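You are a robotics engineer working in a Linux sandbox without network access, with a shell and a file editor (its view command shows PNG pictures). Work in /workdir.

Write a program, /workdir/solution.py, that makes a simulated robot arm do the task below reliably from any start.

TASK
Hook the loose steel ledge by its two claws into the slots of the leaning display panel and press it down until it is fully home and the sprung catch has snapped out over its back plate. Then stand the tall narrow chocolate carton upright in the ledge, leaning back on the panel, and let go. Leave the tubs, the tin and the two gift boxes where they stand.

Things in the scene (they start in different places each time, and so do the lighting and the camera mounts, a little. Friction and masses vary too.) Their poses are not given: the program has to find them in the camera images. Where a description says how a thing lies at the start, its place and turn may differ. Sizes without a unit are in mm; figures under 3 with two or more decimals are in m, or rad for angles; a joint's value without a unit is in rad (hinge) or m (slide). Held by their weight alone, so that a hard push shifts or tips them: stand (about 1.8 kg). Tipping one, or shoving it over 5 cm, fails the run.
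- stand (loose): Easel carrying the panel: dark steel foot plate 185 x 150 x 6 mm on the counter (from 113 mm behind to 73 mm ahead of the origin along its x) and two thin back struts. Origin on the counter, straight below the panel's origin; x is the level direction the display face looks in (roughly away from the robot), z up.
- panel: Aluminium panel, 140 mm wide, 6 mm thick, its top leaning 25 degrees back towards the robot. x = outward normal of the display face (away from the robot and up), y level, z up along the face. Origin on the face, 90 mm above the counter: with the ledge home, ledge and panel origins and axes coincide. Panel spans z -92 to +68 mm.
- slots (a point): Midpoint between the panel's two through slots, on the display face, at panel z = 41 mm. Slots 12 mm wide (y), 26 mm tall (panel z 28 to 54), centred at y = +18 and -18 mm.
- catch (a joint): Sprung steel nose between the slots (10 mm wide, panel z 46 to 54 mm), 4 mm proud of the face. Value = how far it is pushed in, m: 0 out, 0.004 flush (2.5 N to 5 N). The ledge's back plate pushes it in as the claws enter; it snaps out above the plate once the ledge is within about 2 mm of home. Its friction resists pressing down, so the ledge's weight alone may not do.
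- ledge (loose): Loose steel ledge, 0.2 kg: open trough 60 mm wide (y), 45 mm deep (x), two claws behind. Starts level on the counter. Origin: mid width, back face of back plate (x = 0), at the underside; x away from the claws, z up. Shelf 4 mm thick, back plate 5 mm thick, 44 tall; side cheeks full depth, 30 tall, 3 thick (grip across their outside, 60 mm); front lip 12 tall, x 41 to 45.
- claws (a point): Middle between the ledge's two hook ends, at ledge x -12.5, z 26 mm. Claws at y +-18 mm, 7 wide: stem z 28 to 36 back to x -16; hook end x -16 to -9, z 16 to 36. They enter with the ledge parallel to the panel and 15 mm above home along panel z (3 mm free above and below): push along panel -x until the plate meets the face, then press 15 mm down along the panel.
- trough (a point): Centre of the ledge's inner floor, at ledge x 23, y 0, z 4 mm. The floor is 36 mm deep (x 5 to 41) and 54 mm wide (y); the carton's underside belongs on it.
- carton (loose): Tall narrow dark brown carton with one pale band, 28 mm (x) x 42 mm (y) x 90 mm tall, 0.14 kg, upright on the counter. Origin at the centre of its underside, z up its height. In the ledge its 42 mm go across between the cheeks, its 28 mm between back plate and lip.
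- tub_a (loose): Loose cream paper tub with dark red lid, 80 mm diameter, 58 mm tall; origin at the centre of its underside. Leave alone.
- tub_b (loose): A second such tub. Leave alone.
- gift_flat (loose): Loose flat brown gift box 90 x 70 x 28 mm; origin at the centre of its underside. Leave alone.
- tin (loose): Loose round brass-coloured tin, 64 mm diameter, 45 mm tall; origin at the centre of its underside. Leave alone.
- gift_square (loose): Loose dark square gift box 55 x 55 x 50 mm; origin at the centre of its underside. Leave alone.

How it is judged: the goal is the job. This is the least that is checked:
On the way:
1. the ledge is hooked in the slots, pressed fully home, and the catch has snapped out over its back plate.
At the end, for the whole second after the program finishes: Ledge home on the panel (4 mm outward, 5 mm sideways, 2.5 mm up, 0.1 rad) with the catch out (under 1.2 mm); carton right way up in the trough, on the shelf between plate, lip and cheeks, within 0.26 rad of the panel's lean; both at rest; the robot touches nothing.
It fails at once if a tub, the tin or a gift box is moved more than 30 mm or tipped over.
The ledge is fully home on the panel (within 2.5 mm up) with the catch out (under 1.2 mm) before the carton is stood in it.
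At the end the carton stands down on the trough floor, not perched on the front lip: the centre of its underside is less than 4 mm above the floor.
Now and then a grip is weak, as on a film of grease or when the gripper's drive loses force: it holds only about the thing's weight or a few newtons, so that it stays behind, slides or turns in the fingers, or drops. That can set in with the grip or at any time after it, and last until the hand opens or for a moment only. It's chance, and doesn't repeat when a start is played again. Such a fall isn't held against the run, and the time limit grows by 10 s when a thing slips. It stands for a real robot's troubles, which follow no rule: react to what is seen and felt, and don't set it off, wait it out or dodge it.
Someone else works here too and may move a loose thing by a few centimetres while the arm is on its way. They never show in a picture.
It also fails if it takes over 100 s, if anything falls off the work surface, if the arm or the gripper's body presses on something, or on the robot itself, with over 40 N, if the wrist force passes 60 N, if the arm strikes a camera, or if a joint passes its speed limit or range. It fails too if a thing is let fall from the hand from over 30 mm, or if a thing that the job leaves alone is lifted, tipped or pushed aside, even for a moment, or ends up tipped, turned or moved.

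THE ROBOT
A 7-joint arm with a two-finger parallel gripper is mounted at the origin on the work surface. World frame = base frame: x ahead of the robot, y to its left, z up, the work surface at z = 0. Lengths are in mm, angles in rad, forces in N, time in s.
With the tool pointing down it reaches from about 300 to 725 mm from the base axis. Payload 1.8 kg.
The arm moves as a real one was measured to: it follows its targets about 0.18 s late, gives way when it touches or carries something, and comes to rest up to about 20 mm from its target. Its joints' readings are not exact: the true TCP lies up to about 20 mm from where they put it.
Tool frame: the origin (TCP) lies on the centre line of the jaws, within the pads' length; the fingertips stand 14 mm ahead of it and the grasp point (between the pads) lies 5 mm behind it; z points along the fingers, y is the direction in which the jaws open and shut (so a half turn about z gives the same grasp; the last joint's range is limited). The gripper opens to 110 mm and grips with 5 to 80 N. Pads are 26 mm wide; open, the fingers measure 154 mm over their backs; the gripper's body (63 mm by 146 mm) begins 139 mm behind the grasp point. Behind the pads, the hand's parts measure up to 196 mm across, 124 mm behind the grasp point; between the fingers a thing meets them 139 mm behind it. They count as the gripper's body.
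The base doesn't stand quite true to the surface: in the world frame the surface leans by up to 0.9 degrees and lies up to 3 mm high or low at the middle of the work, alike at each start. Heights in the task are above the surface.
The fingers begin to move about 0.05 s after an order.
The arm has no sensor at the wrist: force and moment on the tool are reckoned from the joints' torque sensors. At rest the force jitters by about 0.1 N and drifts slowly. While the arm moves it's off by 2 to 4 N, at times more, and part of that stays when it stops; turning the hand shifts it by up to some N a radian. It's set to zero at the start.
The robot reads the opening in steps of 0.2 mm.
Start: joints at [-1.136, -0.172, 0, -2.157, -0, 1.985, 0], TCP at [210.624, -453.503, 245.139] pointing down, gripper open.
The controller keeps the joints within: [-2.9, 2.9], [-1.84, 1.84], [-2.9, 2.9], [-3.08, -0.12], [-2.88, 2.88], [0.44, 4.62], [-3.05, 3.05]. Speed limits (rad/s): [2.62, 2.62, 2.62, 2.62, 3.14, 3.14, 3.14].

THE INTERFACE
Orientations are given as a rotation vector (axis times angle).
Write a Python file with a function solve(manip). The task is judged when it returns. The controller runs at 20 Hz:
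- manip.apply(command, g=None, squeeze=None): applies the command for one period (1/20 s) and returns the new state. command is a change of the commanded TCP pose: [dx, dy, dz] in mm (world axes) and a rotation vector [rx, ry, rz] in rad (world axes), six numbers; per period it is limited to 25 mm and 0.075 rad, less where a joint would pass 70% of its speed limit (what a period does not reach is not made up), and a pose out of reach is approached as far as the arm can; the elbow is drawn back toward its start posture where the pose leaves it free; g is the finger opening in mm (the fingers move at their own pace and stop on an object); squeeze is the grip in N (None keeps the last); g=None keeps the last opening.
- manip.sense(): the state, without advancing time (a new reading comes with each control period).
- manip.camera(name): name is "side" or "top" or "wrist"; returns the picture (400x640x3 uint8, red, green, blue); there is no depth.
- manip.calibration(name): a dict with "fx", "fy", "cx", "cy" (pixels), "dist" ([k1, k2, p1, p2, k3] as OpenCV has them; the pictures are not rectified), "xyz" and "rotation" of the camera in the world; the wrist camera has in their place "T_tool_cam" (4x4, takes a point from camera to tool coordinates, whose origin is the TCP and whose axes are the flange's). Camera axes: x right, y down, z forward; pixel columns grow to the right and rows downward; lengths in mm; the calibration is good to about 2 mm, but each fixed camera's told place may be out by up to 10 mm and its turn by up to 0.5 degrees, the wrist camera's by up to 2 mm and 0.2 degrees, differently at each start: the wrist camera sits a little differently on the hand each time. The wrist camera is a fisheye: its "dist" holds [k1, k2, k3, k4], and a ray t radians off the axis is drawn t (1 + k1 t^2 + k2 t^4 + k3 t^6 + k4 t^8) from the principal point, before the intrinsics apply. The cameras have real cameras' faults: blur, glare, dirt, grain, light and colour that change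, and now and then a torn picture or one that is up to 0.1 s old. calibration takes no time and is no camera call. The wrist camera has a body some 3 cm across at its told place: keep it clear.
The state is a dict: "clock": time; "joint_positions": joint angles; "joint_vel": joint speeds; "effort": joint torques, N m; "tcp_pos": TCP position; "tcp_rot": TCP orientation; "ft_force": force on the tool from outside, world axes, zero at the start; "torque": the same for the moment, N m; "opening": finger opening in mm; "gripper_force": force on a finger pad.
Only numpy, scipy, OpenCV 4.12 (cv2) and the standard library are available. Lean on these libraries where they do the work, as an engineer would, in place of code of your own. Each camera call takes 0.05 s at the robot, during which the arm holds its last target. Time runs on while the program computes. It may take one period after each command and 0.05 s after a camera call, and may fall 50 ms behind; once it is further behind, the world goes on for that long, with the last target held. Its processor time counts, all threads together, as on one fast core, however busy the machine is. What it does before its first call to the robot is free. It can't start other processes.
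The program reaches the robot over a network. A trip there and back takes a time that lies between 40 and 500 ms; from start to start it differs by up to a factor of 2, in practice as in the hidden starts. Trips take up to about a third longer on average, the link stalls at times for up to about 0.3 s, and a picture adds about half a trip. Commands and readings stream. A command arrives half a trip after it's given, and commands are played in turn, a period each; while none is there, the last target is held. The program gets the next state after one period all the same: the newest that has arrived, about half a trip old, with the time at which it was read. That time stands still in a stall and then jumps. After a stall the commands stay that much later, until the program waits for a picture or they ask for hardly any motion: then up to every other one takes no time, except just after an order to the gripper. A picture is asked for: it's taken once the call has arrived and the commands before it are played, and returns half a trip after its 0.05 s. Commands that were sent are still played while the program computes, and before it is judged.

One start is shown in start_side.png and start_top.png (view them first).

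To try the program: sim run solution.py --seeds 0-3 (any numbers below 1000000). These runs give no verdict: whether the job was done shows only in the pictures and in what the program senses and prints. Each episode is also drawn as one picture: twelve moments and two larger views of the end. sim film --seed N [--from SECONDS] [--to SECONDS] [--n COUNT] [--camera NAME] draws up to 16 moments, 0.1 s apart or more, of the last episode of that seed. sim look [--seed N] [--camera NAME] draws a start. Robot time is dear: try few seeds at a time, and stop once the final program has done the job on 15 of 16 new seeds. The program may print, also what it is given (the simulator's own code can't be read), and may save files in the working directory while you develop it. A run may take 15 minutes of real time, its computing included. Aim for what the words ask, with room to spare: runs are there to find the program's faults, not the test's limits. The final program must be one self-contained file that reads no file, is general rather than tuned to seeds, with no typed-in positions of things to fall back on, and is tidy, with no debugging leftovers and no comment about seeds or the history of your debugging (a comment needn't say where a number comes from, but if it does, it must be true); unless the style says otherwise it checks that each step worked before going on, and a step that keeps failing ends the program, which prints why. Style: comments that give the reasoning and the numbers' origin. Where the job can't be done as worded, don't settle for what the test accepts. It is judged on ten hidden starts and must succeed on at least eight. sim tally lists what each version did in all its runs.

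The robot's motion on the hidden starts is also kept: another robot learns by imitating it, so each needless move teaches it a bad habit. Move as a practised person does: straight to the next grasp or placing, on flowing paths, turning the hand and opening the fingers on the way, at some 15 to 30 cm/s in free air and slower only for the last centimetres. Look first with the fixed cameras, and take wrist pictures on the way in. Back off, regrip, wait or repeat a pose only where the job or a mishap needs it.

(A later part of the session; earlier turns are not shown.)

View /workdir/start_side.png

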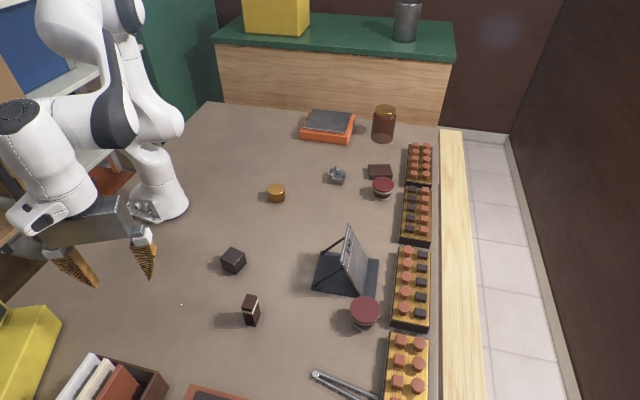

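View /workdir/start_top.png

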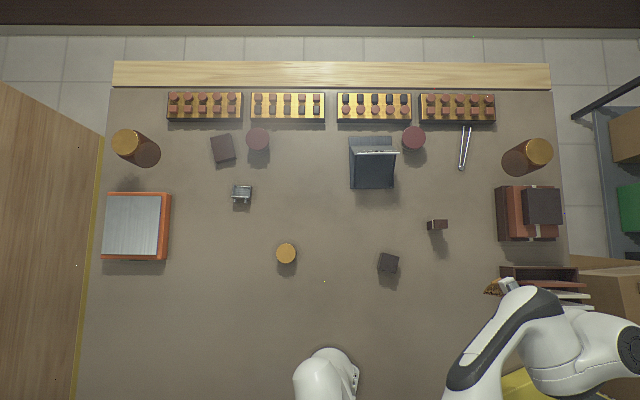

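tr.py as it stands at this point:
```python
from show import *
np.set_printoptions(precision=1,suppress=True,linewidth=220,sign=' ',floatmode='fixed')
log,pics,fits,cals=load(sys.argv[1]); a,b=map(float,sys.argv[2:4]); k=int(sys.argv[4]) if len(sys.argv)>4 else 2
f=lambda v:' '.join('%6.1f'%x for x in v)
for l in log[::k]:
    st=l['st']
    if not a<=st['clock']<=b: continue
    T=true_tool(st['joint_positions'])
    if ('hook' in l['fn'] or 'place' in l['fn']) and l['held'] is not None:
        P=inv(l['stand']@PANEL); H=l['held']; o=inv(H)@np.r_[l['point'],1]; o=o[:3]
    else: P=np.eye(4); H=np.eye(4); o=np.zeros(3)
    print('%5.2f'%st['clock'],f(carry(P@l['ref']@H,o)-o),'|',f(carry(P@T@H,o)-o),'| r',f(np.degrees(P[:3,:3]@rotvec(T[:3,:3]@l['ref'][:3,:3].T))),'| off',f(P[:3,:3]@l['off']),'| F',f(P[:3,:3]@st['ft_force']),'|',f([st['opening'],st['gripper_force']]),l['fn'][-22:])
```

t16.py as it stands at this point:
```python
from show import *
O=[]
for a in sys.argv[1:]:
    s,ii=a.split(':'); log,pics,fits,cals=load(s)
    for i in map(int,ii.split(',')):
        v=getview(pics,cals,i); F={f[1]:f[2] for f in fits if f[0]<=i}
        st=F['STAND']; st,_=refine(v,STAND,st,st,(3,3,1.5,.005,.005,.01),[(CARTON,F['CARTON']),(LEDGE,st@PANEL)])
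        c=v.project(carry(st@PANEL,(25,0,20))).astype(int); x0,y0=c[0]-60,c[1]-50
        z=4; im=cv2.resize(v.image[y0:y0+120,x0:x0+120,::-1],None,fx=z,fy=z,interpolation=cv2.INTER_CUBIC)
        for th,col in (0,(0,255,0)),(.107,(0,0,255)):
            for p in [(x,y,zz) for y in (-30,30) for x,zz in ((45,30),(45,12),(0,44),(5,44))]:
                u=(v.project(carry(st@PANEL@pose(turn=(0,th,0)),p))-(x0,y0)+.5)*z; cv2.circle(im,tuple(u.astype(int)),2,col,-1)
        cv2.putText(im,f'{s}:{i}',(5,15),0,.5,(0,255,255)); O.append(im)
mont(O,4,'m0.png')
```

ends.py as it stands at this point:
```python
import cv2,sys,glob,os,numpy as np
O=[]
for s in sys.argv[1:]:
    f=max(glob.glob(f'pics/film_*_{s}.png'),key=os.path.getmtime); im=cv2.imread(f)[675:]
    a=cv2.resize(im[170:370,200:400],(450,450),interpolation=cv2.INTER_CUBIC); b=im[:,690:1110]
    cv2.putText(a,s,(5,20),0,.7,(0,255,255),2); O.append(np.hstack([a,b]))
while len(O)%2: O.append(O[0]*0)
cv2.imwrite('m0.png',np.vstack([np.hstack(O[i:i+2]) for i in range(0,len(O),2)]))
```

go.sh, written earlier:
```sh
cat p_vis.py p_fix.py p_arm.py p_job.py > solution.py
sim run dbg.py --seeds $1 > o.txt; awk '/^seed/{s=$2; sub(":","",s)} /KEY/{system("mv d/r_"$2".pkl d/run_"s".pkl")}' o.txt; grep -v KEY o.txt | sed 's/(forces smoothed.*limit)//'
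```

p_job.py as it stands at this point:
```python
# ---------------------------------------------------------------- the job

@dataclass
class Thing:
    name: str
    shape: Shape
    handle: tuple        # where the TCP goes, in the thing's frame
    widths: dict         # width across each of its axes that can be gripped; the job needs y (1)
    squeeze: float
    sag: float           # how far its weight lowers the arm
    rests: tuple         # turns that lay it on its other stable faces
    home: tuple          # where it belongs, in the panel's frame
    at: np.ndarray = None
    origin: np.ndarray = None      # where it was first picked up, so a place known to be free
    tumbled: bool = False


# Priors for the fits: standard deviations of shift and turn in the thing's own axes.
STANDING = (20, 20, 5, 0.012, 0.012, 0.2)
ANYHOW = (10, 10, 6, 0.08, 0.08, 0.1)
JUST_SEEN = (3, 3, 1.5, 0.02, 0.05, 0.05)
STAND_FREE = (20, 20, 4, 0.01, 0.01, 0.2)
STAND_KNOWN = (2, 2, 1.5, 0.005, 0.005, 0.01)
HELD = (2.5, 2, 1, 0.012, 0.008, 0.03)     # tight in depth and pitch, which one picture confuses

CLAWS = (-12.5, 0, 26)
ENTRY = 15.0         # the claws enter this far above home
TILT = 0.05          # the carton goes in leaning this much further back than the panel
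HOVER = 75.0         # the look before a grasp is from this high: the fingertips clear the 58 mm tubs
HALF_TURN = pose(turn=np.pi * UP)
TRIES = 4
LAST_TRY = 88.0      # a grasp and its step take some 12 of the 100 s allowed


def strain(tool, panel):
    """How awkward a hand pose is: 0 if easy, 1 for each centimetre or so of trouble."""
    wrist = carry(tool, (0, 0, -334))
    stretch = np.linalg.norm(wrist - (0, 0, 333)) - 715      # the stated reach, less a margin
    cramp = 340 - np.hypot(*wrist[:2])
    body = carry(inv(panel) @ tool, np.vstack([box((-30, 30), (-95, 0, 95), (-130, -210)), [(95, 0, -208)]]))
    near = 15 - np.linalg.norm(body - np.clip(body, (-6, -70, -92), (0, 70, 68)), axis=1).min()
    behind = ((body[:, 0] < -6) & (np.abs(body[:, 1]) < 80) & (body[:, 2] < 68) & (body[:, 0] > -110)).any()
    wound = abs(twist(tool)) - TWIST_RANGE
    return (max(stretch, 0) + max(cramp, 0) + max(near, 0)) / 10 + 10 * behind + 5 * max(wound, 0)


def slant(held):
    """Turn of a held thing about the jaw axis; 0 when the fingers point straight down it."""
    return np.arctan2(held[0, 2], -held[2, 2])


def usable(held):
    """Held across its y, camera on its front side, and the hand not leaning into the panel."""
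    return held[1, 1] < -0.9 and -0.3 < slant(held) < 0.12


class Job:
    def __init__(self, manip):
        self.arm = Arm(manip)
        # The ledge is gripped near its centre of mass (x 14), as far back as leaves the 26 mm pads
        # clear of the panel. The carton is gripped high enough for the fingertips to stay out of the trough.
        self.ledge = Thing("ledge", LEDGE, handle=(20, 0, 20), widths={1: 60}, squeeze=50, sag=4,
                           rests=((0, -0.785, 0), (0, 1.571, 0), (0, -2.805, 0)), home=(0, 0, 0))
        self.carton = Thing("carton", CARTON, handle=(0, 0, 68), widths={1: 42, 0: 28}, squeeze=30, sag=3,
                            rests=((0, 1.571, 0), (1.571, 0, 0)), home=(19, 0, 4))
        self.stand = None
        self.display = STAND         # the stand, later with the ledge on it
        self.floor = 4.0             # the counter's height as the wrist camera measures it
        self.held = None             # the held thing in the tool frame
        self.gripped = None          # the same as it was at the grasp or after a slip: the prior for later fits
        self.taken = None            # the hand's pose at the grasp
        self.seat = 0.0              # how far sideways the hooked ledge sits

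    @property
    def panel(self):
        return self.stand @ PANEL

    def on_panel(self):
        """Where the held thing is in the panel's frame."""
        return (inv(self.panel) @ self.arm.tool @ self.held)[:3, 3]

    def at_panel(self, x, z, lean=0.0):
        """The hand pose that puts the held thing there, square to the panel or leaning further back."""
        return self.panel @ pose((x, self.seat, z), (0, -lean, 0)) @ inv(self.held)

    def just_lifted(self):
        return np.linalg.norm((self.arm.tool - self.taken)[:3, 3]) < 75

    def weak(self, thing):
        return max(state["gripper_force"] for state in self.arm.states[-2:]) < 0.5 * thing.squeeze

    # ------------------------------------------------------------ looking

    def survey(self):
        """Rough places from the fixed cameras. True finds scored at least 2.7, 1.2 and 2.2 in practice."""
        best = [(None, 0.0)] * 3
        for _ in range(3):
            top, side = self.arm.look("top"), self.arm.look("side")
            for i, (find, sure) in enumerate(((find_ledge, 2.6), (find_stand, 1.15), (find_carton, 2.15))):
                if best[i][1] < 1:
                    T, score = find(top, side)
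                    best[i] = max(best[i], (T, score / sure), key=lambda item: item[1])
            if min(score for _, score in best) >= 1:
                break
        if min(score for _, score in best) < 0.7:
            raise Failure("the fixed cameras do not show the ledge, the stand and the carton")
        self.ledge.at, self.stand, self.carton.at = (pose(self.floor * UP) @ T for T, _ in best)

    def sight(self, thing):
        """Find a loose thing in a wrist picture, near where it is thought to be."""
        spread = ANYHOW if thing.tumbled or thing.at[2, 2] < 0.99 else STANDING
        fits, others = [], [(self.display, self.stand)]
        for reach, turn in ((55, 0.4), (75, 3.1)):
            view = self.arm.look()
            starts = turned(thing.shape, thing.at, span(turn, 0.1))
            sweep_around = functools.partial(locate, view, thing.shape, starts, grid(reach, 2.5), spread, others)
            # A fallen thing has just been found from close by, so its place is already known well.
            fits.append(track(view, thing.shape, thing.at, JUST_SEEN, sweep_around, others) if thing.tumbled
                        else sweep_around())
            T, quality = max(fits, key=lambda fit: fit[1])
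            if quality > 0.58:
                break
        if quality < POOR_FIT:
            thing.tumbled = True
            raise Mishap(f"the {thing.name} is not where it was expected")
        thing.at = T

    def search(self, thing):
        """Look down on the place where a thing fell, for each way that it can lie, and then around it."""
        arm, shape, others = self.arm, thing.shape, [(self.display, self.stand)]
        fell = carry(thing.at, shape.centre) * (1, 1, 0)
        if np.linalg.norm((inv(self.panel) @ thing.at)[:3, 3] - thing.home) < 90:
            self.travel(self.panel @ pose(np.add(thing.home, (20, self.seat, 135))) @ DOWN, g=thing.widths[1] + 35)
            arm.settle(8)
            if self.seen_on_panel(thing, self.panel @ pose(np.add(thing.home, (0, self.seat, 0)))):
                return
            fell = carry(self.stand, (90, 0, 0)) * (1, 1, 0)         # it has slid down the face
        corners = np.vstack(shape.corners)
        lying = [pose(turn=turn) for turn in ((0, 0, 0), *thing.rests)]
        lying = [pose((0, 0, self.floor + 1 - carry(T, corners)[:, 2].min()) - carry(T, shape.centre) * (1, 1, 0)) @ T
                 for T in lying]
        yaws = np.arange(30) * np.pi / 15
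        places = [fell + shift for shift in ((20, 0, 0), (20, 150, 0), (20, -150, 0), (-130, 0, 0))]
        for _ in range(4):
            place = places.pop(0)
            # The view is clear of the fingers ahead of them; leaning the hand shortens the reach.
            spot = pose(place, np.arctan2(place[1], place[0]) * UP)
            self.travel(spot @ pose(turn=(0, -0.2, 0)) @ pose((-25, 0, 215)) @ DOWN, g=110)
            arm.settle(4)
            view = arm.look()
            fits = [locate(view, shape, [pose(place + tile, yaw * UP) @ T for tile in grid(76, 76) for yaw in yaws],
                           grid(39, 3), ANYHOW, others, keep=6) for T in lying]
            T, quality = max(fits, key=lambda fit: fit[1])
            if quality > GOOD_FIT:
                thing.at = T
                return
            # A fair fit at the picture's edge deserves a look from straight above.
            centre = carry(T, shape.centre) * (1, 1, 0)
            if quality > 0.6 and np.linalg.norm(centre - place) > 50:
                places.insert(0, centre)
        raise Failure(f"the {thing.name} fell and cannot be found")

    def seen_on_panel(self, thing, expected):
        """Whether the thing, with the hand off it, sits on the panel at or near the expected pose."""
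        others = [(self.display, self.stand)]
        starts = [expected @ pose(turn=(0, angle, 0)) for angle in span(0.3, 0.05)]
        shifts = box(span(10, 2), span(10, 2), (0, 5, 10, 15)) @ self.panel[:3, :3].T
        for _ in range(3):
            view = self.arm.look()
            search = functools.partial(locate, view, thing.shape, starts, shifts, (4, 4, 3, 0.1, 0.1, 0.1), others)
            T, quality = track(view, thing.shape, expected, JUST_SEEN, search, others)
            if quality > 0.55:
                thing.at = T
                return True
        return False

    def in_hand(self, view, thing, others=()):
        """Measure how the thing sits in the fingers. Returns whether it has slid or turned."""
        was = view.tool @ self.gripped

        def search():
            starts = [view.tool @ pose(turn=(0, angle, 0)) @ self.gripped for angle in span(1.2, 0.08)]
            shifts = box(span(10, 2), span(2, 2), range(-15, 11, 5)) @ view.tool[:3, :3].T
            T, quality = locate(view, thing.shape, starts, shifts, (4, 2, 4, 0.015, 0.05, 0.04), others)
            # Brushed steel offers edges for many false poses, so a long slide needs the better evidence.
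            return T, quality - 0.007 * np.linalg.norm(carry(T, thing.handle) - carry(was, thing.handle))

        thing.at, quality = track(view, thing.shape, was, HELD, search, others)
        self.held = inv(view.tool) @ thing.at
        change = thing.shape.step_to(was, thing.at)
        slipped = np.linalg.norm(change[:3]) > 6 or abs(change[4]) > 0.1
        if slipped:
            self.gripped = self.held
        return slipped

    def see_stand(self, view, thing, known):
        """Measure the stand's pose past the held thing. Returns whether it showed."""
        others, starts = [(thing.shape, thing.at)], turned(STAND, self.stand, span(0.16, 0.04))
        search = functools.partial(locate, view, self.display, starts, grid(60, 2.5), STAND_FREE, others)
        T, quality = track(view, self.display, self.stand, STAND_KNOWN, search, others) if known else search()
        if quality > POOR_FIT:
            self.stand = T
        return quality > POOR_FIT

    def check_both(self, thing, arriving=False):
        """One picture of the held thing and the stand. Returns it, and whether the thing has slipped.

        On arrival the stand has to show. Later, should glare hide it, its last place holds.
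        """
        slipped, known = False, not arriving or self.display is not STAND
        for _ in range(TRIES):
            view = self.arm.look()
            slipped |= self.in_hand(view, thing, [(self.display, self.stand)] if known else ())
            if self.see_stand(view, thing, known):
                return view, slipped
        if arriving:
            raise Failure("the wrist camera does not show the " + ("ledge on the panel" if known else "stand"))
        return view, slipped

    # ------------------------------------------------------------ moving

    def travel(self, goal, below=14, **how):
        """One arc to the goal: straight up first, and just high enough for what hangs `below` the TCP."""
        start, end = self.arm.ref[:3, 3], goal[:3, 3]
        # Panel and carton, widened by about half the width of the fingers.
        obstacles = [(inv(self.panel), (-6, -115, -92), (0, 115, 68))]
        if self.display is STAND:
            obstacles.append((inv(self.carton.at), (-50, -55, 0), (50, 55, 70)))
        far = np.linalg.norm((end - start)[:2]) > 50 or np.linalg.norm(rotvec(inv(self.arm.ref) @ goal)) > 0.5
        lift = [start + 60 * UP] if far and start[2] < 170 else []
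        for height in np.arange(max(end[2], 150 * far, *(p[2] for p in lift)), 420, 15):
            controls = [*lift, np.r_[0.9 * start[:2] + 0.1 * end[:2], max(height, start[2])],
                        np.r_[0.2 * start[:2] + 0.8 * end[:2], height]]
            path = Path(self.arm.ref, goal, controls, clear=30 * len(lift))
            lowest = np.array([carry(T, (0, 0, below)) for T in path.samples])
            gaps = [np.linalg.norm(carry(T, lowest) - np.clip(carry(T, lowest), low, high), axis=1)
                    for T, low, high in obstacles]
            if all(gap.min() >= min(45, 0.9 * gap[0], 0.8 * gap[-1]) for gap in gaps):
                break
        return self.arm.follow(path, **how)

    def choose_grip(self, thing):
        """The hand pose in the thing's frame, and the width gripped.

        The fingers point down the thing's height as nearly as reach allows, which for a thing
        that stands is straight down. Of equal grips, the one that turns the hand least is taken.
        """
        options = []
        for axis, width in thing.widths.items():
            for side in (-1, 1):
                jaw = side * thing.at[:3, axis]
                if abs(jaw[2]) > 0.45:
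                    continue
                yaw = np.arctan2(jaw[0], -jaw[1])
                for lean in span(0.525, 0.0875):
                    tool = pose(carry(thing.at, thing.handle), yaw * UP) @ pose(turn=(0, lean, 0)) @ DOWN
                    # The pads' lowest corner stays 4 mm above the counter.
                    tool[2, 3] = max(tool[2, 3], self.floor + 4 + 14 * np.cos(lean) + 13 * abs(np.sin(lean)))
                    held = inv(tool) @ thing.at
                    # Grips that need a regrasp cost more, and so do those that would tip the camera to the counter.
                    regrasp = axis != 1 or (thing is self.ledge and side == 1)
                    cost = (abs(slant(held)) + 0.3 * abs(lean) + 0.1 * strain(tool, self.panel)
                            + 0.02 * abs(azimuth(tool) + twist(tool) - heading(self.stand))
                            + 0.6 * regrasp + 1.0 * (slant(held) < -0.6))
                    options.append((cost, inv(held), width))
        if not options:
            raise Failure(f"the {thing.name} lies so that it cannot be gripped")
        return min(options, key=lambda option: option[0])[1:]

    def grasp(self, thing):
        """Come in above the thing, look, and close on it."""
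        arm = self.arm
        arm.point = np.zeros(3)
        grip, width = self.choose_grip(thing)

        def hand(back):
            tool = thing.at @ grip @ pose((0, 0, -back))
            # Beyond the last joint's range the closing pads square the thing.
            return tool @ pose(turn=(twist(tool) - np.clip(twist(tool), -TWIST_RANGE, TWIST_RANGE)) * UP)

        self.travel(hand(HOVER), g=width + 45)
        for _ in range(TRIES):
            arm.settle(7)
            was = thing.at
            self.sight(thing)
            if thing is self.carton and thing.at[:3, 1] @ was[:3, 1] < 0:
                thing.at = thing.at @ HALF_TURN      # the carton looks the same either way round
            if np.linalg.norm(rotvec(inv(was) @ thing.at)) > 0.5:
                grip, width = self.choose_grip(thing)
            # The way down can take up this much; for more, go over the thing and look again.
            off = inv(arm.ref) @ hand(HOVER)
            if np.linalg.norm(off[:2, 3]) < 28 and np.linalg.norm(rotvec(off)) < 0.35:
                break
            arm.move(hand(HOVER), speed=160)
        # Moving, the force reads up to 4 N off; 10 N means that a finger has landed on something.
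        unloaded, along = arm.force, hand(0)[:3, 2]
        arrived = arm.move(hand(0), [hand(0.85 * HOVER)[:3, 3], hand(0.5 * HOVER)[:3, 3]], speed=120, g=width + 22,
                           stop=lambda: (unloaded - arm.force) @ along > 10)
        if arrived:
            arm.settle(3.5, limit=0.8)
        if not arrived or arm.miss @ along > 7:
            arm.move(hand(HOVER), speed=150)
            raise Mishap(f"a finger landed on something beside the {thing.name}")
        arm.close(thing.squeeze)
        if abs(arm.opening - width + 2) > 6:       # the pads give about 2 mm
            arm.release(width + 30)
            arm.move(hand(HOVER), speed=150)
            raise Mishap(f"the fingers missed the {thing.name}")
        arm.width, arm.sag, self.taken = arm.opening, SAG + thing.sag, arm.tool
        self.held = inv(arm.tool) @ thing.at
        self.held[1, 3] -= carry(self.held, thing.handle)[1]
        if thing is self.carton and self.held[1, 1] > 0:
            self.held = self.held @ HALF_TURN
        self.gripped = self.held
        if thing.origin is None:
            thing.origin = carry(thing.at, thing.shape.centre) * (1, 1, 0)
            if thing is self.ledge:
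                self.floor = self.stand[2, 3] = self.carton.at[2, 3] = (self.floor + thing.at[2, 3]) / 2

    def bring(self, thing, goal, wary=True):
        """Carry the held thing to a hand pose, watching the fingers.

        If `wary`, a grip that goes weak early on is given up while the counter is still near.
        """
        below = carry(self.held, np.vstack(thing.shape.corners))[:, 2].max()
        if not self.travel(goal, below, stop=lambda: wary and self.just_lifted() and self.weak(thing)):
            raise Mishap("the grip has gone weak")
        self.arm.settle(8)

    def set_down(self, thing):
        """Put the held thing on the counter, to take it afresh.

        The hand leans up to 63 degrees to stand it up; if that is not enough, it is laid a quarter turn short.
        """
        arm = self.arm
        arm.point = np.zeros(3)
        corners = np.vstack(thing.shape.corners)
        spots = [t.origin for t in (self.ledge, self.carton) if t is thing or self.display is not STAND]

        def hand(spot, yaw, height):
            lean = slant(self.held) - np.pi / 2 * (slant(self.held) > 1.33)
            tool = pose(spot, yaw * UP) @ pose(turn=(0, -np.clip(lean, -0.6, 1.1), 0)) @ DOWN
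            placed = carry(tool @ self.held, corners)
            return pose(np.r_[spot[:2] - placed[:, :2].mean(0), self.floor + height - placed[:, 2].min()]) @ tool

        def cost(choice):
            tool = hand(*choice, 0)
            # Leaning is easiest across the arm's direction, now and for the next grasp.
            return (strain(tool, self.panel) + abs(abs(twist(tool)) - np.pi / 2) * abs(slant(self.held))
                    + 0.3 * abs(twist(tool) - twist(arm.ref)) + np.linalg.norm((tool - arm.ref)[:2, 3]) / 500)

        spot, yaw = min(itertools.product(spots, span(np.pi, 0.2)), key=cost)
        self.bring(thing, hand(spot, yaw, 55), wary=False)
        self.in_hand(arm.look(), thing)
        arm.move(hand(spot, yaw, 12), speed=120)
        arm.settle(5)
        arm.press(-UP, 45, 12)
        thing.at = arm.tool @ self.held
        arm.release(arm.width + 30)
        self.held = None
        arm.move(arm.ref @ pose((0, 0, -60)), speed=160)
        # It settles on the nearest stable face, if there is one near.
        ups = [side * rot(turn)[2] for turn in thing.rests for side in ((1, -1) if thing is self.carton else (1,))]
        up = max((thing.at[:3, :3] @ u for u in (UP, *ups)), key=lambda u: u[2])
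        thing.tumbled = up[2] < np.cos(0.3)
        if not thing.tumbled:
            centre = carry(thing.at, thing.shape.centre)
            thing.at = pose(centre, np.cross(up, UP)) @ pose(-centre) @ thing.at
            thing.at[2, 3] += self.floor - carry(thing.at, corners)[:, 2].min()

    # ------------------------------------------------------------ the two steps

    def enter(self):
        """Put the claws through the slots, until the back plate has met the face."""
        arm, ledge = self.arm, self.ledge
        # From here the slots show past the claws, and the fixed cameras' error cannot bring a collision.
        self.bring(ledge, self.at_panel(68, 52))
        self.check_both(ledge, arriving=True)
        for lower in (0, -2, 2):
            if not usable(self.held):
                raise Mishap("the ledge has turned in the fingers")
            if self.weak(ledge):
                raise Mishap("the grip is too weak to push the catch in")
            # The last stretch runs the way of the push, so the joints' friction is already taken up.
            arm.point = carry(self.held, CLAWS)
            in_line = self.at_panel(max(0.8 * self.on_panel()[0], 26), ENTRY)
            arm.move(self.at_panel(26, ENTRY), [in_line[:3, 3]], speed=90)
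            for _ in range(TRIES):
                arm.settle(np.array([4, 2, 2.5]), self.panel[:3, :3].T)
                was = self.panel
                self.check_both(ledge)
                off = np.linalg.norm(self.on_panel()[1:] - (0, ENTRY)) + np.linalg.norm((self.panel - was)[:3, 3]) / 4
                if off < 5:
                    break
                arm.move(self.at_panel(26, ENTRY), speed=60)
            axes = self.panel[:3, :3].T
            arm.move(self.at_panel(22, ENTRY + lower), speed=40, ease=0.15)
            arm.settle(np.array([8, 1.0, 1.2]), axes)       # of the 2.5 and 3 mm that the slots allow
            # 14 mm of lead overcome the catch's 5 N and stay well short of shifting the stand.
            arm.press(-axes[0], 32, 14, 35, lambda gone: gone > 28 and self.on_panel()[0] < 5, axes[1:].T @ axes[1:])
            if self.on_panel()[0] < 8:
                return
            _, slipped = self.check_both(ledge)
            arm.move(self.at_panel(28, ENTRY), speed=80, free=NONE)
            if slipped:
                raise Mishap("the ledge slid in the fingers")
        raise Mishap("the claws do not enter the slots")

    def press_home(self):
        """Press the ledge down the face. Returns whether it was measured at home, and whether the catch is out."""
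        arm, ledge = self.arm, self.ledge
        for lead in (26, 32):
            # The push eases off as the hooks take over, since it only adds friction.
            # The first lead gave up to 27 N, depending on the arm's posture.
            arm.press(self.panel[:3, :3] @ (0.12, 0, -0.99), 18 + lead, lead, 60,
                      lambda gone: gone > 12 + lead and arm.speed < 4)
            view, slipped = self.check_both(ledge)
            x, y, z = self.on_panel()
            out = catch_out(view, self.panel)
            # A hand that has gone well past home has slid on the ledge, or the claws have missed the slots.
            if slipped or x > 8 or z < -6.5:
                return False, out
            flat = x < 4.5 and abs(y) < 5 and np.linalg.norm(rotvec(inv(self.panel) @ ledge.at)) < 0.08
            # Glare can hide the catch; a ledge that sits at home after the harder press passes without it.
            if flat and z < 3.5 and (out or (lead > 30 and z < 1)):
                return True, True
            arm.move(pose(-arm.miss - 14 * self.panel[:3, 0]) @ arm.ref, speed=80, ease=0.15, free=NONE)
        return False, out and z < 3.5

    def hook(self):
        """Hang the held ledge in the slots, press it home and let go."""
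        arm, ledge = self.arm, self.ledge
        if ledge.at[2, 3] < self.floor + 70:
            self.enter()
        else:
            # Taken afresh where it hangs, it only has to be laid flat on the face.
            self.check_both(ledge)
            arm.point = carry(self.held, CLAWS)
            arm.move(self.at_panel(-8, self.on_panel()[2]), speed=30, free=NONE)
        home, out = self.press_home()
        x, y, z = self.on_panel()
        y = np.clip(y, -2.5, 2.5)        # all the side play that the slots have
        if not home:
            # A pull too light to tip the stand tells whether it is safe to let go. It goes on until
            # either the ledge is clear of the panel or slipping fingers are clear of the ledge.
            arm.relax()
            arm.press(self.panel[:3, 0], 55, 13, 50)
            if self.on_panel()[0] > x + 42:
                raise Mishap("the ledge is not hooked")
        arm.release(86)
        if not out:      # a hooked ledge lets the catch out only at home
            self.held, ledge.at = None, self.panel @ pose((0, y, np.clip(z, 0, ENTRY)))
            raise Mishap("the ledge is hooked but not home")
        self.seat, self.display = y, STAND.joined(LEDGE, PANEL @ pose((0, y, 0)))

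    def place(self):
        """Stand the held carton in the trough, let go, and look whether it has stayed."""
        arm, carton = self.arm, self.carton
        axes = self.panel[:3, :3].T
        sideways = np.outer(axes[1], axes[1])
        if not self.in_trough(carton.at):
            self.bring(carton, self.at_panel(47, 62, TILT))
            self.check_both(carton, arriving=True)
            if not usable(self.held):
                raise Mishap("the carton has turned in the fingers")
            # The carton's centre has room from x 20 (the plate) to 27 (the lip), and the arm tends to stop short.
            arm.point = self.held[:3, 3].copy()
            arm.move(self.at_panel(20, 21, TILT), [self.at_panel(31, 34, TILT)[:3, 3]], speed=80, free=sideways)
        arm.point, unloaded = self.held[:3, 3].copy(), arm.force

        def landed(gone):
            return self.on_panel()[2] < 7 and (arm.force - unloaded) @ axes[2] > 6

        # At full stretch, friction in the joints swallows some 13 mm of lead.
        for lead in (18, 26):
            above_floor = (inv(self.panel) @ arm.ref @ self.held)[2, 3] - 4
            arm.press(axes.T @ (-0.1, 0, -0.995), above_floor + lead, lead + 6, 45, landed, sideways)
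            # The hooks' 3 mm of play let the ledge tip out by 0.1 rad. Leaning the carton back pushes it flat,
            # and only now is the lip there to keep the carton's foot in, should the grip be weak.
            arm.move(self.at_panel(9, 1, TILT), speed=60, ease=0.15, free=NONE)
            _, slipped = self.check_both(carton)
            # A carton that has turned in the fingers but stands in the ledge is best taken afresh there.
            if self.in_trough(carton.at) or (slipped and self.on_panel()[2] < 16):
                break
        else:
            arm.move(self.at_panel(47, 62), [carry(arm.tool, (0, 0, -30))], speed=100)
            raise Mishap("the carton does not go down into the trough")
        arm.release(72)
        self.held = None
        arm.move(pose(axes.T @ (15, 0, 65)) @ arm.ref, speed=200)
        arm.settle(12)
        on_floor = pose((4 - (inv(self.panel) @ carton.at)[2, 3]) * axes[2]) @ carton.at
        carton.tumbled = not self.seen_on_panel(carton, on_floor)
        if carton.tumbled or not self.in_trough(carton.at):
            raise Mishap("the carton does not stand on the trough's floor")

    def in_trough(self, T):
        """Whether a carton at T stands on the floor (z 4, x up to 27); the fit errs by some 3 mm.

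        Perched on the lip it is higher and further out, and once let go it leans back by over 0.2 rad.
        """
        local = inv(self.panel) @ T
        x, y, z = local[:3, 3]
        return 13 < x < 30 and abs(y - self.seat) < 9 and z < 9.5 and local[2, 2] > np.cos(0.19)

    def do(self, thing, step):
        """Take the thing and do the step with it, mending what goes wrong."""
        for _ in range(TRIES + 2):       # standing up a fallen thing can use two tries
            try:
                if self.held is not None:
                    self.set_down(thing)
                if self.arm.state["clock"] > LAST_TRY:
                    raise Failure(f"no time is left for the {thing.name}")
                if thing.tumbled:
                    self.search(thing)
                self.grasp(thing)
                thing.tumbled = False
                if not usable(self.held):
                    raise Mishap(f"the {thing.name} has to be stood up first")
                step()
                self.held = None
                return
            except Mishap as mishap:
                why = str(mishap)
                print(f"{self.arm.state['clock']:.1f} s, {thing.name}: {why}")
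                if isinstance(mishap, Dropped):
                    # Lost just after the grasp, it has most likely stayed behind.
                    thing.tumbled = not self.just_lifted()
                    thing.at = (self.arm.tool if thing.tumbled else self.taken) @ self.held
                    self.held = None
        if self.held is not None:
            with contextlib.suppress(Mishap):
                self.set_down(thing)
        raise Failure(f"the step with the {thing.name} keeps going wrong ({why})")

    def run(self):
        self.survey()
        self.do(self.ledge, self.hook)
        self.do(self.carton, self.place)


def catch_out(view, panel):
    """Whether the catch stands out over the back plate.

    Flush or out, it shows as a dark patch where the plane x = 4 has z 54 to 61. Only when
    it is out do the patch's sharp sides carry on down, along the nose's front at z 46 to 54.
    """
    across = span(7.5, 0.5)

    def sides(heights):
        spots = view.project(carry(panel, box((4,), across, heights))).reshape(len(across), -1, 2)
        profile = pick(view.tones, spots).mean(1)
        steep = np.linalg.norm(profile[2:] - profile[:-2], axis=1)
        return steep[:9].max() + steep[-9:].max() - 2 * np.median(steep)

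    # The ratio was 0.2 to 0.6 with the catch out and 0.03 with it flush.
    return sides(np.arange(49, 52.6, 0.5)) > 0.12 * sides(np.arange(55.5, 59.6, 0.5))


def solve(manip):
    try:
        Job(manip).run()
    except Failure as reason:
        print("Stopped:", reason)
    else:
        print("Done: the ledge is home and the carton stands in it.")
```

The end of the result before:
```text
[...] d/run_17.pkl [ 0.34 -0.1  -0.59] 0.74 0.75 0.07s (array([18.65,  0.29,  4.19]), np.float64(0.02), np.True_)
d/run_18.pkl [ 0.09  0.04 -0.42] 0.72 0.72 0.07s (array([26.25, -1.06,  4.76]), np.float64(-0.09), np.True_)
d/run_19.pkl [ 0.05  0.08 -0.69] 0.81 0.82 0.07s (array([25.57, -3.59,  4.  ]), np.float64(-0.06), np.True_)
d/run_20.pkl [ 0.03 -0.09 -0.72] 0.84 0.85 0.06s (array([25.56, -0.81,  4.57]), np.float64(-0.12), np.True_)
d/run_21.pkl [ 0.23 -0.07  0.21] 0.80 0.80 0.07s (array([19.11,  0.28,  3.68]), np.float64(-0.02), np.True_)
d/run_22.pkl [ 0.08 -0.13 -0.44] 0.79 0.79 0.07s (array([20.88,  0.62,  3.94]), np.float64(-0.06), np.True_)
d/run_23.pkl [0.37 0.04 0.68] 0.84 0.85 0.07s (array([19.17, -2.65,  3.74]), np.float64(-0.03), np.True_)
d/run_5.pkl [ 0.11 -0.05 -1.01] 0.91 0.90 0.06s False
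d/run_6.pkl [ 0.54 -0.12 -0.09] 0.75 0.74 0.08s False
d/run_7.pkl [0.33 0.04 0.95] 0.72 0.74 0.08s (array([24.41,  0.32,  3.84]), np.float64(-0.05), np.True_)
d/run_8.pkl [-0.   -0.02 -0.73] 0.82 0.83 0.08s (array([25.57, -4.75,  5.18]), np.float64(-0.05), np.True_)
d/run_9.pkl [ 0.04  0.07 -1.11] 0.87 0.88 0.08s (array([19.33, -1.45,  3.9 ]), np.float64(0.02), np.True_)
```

```bash
cd /workdir && sed -i 's/shifts = box(span(10, 2), span(10, 2), (0, 5, 10, 15))/shifts = box(range(-8, 19, 2), span(10, 2), (0, 5, 10, 15))/' p_job.py && python - <<'E'
import pickle,json
k=lambda s:'%d'%abs(pickle.load(open(f'/workdir/d/fix_{s}.pkl','rb'))['top'][1]['xyz'][0]*1e4)
json.dump({k(16):['place/move',2,'weak']},open('/workdir/inject.json','w'))
E
sh go.sh 16-16 | grep -v "LEDGE\|find"; sh go.sh 23-23 | grep -v "LEDGE\|find"; rm inject.json; python tr.py 23 23.5 28.5 3; python - <<'E'
import pickle,os
a=[]
for s in 16,23:
    n=len(pickle.load(open(f'/workdir/d/run_{s}.pkl','rb'))[1]); a.append(f'{s}:{n-3},{n-1}')
os.system('cd /workdir; python t16.py '+' '.join(a))
E
```

View /workdir/m0.png

```text
seed 16: ran (26.47 s, 1.24 s of it while the program computed)
  peaks : {'wrist_N': 22.19, 'joint_speed': 0.46}; upsets: ['ledge was moved 20 mm at 2.4 s']
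  printed:
      9.7 4 STAND [515.2  99.8   7.2] [ 0.3  0.5 -5.5] q=0.80 67ms rel [59.4 -7.6 52. ] [-0.5  2.1  1.2]
     11.2 5 STAND [515.5  99.4   7.2] [ 0.4  0.5 -5.6] q=0.84 13ms rel [24.3 -0.1 16.1] [-0.2  1.9  1.1]
     14.0 6 STAND [515.5  99.    6.8] [ 0.4  0.5 -5.6] q=0.78 14ms rel [ 0.6 -1.1 -0.7] [-0.9  0.6  0.5]
          catch_out True
     16.7 7 CARTON [561.2 291.    8.7] [ 0.7 -0.1 67.2] q=0.83 62ms 
     20.7 8 CARTON [525.2  95.1 169.9] [24.9 -0.  -4.8] q=0.79 9ms held [ 1.5  1.9 69.1] -0.4
     20.7 8 STAND [515.2  99.    6.2] [ 0.8  0.4 -5.4] q=0.73 16ms rel [42.7 -1.9 61.3] [-0.1  0.1  0.8]
    INJECT weak 20.7167
     23.5 9 CARTON [534.   94.3 107.6] [27.4  0.1 -5.1] q=0.70 15ms held [ 1.2  1.8 68.7] -0.3
     23.5 9 STAND [516.   99.5   5.7] [ 0.1  0.3 -5.5] q=0.76 25ms rel [21.8 -2.9  2.9] [ 0.  -3.5  0.4]
     25.1 10 CARTON [531.4  94.8 108.3] [27.6  0.4 -5.4] q=0.74 9ms 
    Done: the ledge is home and the carton stands in it.
seed 16 drawn, picture: /workdir/pics/film_78_16.png
1 run
seed 23: ran (28.53 s, 1.05 s of it while the program computed)
  peaks : {'wrist_N': 9.46, 'joint_speed': 0.52}; upsets: ['ledge was moved 27 mm at 2.2 s']
  printed:
      9.6 4 STAND [698.8  78.8   8. ] [  0.1   0.  -13.6] q=0.84 60ms rel [65.8 -7.1 49.3] [0.4 0.7 0.9]
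     11.7 5 STAND [700.5  78.8   9.6] [  0.5   0.2 -13.6] q=0.78 12ms rel [27.1 -1.8 12.1] [-0.9  1.7  0.8]
     14.6 6 STAND [700.4  79.   10.2] [  0.5   0.2 -13.5] q=0.77 23ms rel [ 0.3 -2.3 -0.2] [-0.1  0.5  0.7]
          catch_out True
     17.9 7 CARTON [421.8 328.8   8.6] [  0.2  -0.5 113. ] q=0.84 81ms 
     22.9 8 CARTON [710.4  73.3 169.9] [ 26.    0.8 -13.3] q=0.79 11ms held [-1.7 -2.  71. ] 0.3
     22.9 8 STAND [700.3  78.9   9.9] [  0.6   0.5 -13.5] q=0.72 16ms rel [41.1 -1.7 57.9] [ 0.3 -1.4  0.1]
     25.6 9 CARTON [716.   71.1 110.7] [ 26.9  -0.5 -13.4] q=0.79 10ms held [-1.9 -1.3 71.1] 0.4
     25.6 9 STAND [701.   79.3   9.6] [  0.4   0.7 -13.7] q=0.73 17ms rel [20.1 -3.2  2.8] [-1.  -2.7  0.8]
     27.2 10 CARTON [714.5  71.3 111.1] [ 26.3   0.  -13.4] q=0.79 10ms 
    Done: the ledge is home and the carton stands in it.
seed 23 drawn, picture: /workdir/pics/film_79_23.png
1 run
23.53   31.1   -1.8   36.0 |   40.2   -3.1   55.7 | r   -0.2    1.3    0.2 | off   -0.1    0.5   -0.1 | F   -3.9    2.2    0.9 |   41.0   29.5 place/move/follow
23.68   25.1   -2.2   27.4 |   35.4   -4.5   49.0 | r   -0.2    1.3    0.9 | off   -0.1    1.0   -0.1 | F   -3.0    3.6    1.8 |   41.0   29.5 place/move/follow
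23.83   21.1   -2.3   22.3 |   28.2   -4.7   38.4 | r   -0.4    1.4    0.9 | off   -0.1    1.5   -0.1 | F   -2.6    3.1    0.4 |   41.0   29.5 place/move/follow
23.98   20.0   -2.4   21.0 |   23.4   -3.5   29.7 | r   -0.5    1.2    0.8 | off   -0.1    2.0   -0.1 | F   -2.4    1.7    0.2 |   41.0   29.5 place/move/follow
24.13   19.8   -2.4   18.8 |   23.4   -2.3   25.3 | r   -0.6    0.9    0.6 | off   -0.1    2.2   -0.1 | F   -2.7    2.6    2.2 |   41.0   29.5 place/press
24.28   19.1   -2.4   12.0 |   23.5   -2.2   24.6 | r   -0.6    0.9    0.6 | off   -0.1    2.2   -0.1 | F   -2.5    4.8    1.9 |   41.0   29.5 place/press
24.43   18.4   -2.5    5.3 |   23.5   -2.1   23.4 | r   -0.5    0.8    0.6 | off   -0.1    2.2   -0.1 | F   -3.5    4.1    1.7 |   41.0   29.5 place/press
24.58   17.7   -2.5   -1.4 |   23.6   -2.2   18.7 | r   -0.4    0.7    0.6 | off   -0.1    2.2   -0.1 | F   -1.7    3.2    1.4 |   41.0   29.5 place/press
24.73   17.0   -2.5   -8.1 |   22.9   -2.6   11.6 | r   -0.4    0.6    0.6 | off   -0.1    2.3   -0.1 | F   -2.0    3.4    3.3 |   41.0   29.5 place/press
24.88   16.4   -2.5  -13.8 |   20.6   -3.1    4.4 | r   -0.4    0.7    0.6 | off   -0.1    2.4   -0.1 | F   -2.6    3.1    1.9 |   41.0   29.5 place/press
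25.03   16.1   -2.5  -13.2 |   21.4   -2.4    1.8 | r   -0.3    0.5    0.7 | off   -0.1    2.6   -0.1 | F   -5.0    1.8   11.7 |   40.8   29.7 place/move/follow
25.18   12.7   -2.5   -6.4 |   21.4   -2.4    1.8 | r   -0.4    0.5    0.7 | off   -0.1    2.6   -0.1 | F   -5.1    1.4   12.1 |   40.8   29.7 place/move/follow
25.33    9.3   -2.4    0.4 |   21.4   -2.3    1.8 | r   -0.4    0.4    0.7 | off   -0.1    2.6   -0.1 | F   -4.7    0.6   12.3 |   40.8   29.7 place/move/follow
25.69   16.9   -3.2    2.6 |   19.9   -3.3    2.9 | r   -0.5    0.3    0.6 | off   -0.1    2.6   -0.1 | F   -1.7    2.3    5.8 |   40.8   29.7 ease/relax/move/follow
25.84   19.9   -3.2    2.9 |   19.9   -3.3    2.9 | r   -0.5    0.3    0.6 | off   -0.1    2.6   -0.1 | F   -2.1    2.6    5.4 |   40.8   29.7 place/release
25.99   19.9   -3.2    2.9 |   20.1   -3.3    2.9 | r   -0.5    0.3    0.5 | off   -0.1    2.6   -0.1 | F   -2.7    3.4    4.1 |   63.7    0.0 place/release
26.14  683.5   79.7  176.9 |  684.7   80.5  174.2 | r   -0.5    0.5    0.3 | off    0.5    2.5   -0.1 | F   -4.1    2.7    0.8 |   71.7    0.0 place/move/follow
26.29  679.9   80.5  193.5 |  684.6   80.9  174.1 | r   -0.5    0.5    0.4 | off    0.3    2.3   -0.1 | F   -5.4    3.4    0.3 |   71.9    0.0 place/move/follow
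26.44  674.3   81.7  219.4 |  685.0   81.3  175.3 | r   -0.5    0.4    0.4 | off    0.3    2.0   -0.1 | F   -3.9    3.0   -1.0 |   71.9    0.0 place/move/follow
26.59  670.7   82.5  236.0 |  686.1   83.8  186.8 | r    0.1   -0.1    0.0 | off    0.1    1.7   -0.2 | F   -3.2    4.8   -3.4 |   71.9    0.0 place/move/follow
26.72  670.0   82.7  239.0 |  684.2   85.3  206.7 | r    0.2   -0.3   -0.1 | off   -0.2    1.3   -0.3 | F   -1.4    2.4   -1.8 |   71.9    0.0 place/move/follow
26.88  670.0   82.7  239.0 |  679.6   86.4  233.6 | r    0.2   -0.7   -0.1 | off   -0.7    0.8   -0.5 | F   -3.3    3.9   -0.4 |   71.9    0.0 place/settle
```

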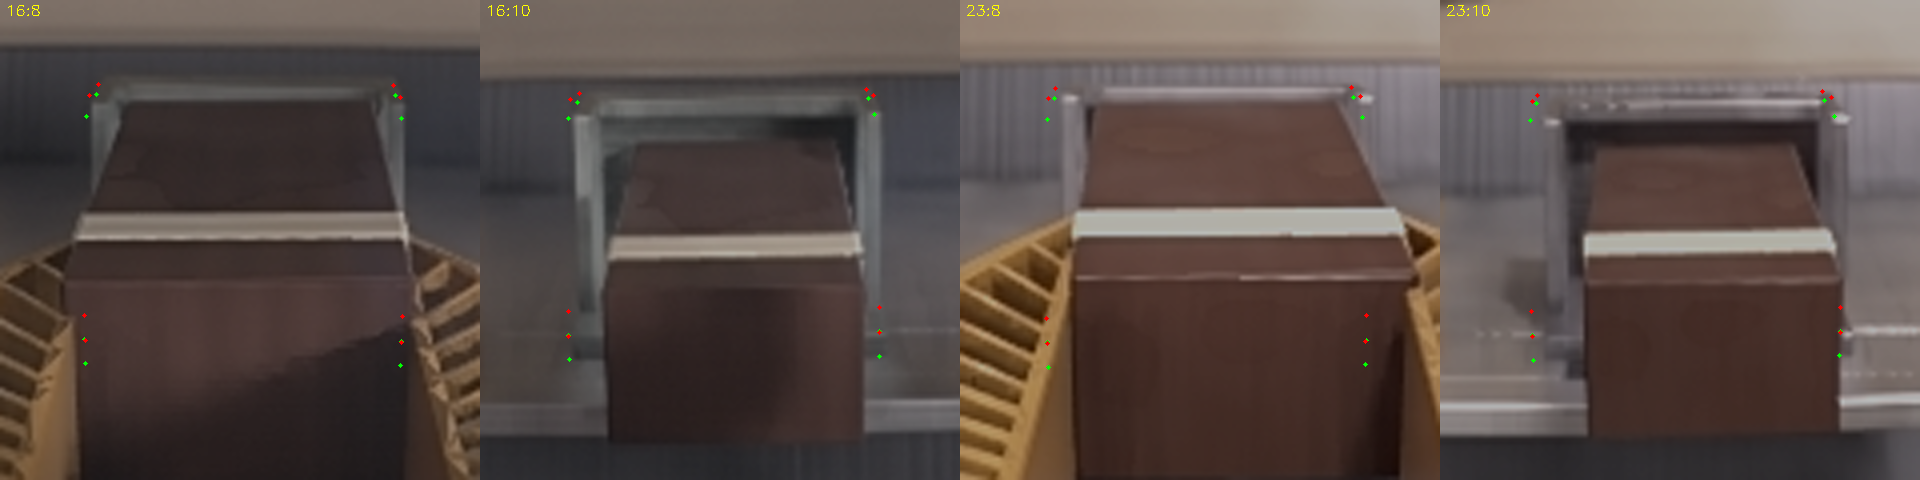

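```bash
cd /workdir && awk 'length>120{print FILENAME": "FNR": "length}' solution.py; python -m pyflakes solution.py; md5sum solution.py; sim run solution.py --seeds 200-207 | sed 's/(forces smoothed.*limit)//' | grep -v "drawn\|printed:" | tee v2.txt; python ends.py 200 201 202 203 204 205 206 207
```

View /workdir/m0.png

```text
3d817acc8db7b0ca06db1255958598d2  solution.py
seed 200: ran (31.53 s, 0.89 s of it while the program computed)
  peaks : {'wrist_N': 11.41, 'joint_speed': 0.45}
    Done: the ledge is home and the carton stands in it.
seed 201: ran (27.92 s, 1.03 s of it while the program computed)
  peaks : {'wrist_N': 15.46, 'joint_speed': 0.4}
    Done: the ledge is home and the carton stands in it.
seed 202: ran (29.1 s, 0.97 s of it while the program computed)
  peaks : {'wrist_N': 9.26, 'joint_speed': 0.54}
    Done: the ledge is home and the carton stands in it.
seed 203: ran (28.58 s, 0.92 s of it while the program computed)
  peaks : {'wrist_N': 10.18, 'joint_speed': 0.33}; upsets: ['ledge was moved 23 mm at 4.2 s']
    Done: the ledge is home and the carton stands in it.
seed 204: ran (36.51 s, 0.99 s of it while the program computed)
  peaks : {'wrist_N': 11.02, 'joint_speed': 0.35}
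    8.1 s, ledge: the grip has gone weak
    8.9 s, ledge: it has slipped out of the fingers
    Done: the ledge is home and the carton stands in it.
seed 205: ran (31.22 s, 1.14 s of it while the program computed)
  peaks : {'wrist_N': 12.35, 'joint_speed': 0.53}; upsets: ['ledge was moved 21 mm at 4.6 s']
    Done: the ledge is home and the carton stands in it.
seed 206: ran (28.74 s, 1.24 s of it while the program computed)
  peaks : {'wrist_N': 9.86, 'joint_speed': 0.21}; upsets: ['ledge was moved 22 mm at 2.7 s']
    Done: the ledge is home and the carton stands in it.
seed 207: ran (36.97 s, 7.45 s of it while the program computed)
  peaks : {'wrist_N': 11.13, 'joint_speed': 0.48}; upsets: ['ledge was moved 16 mm at 3.3 s']
    20.1 s, carton: the carton is not where it was expected
    Stopped: the carton fell and cannot be found
8 run
```

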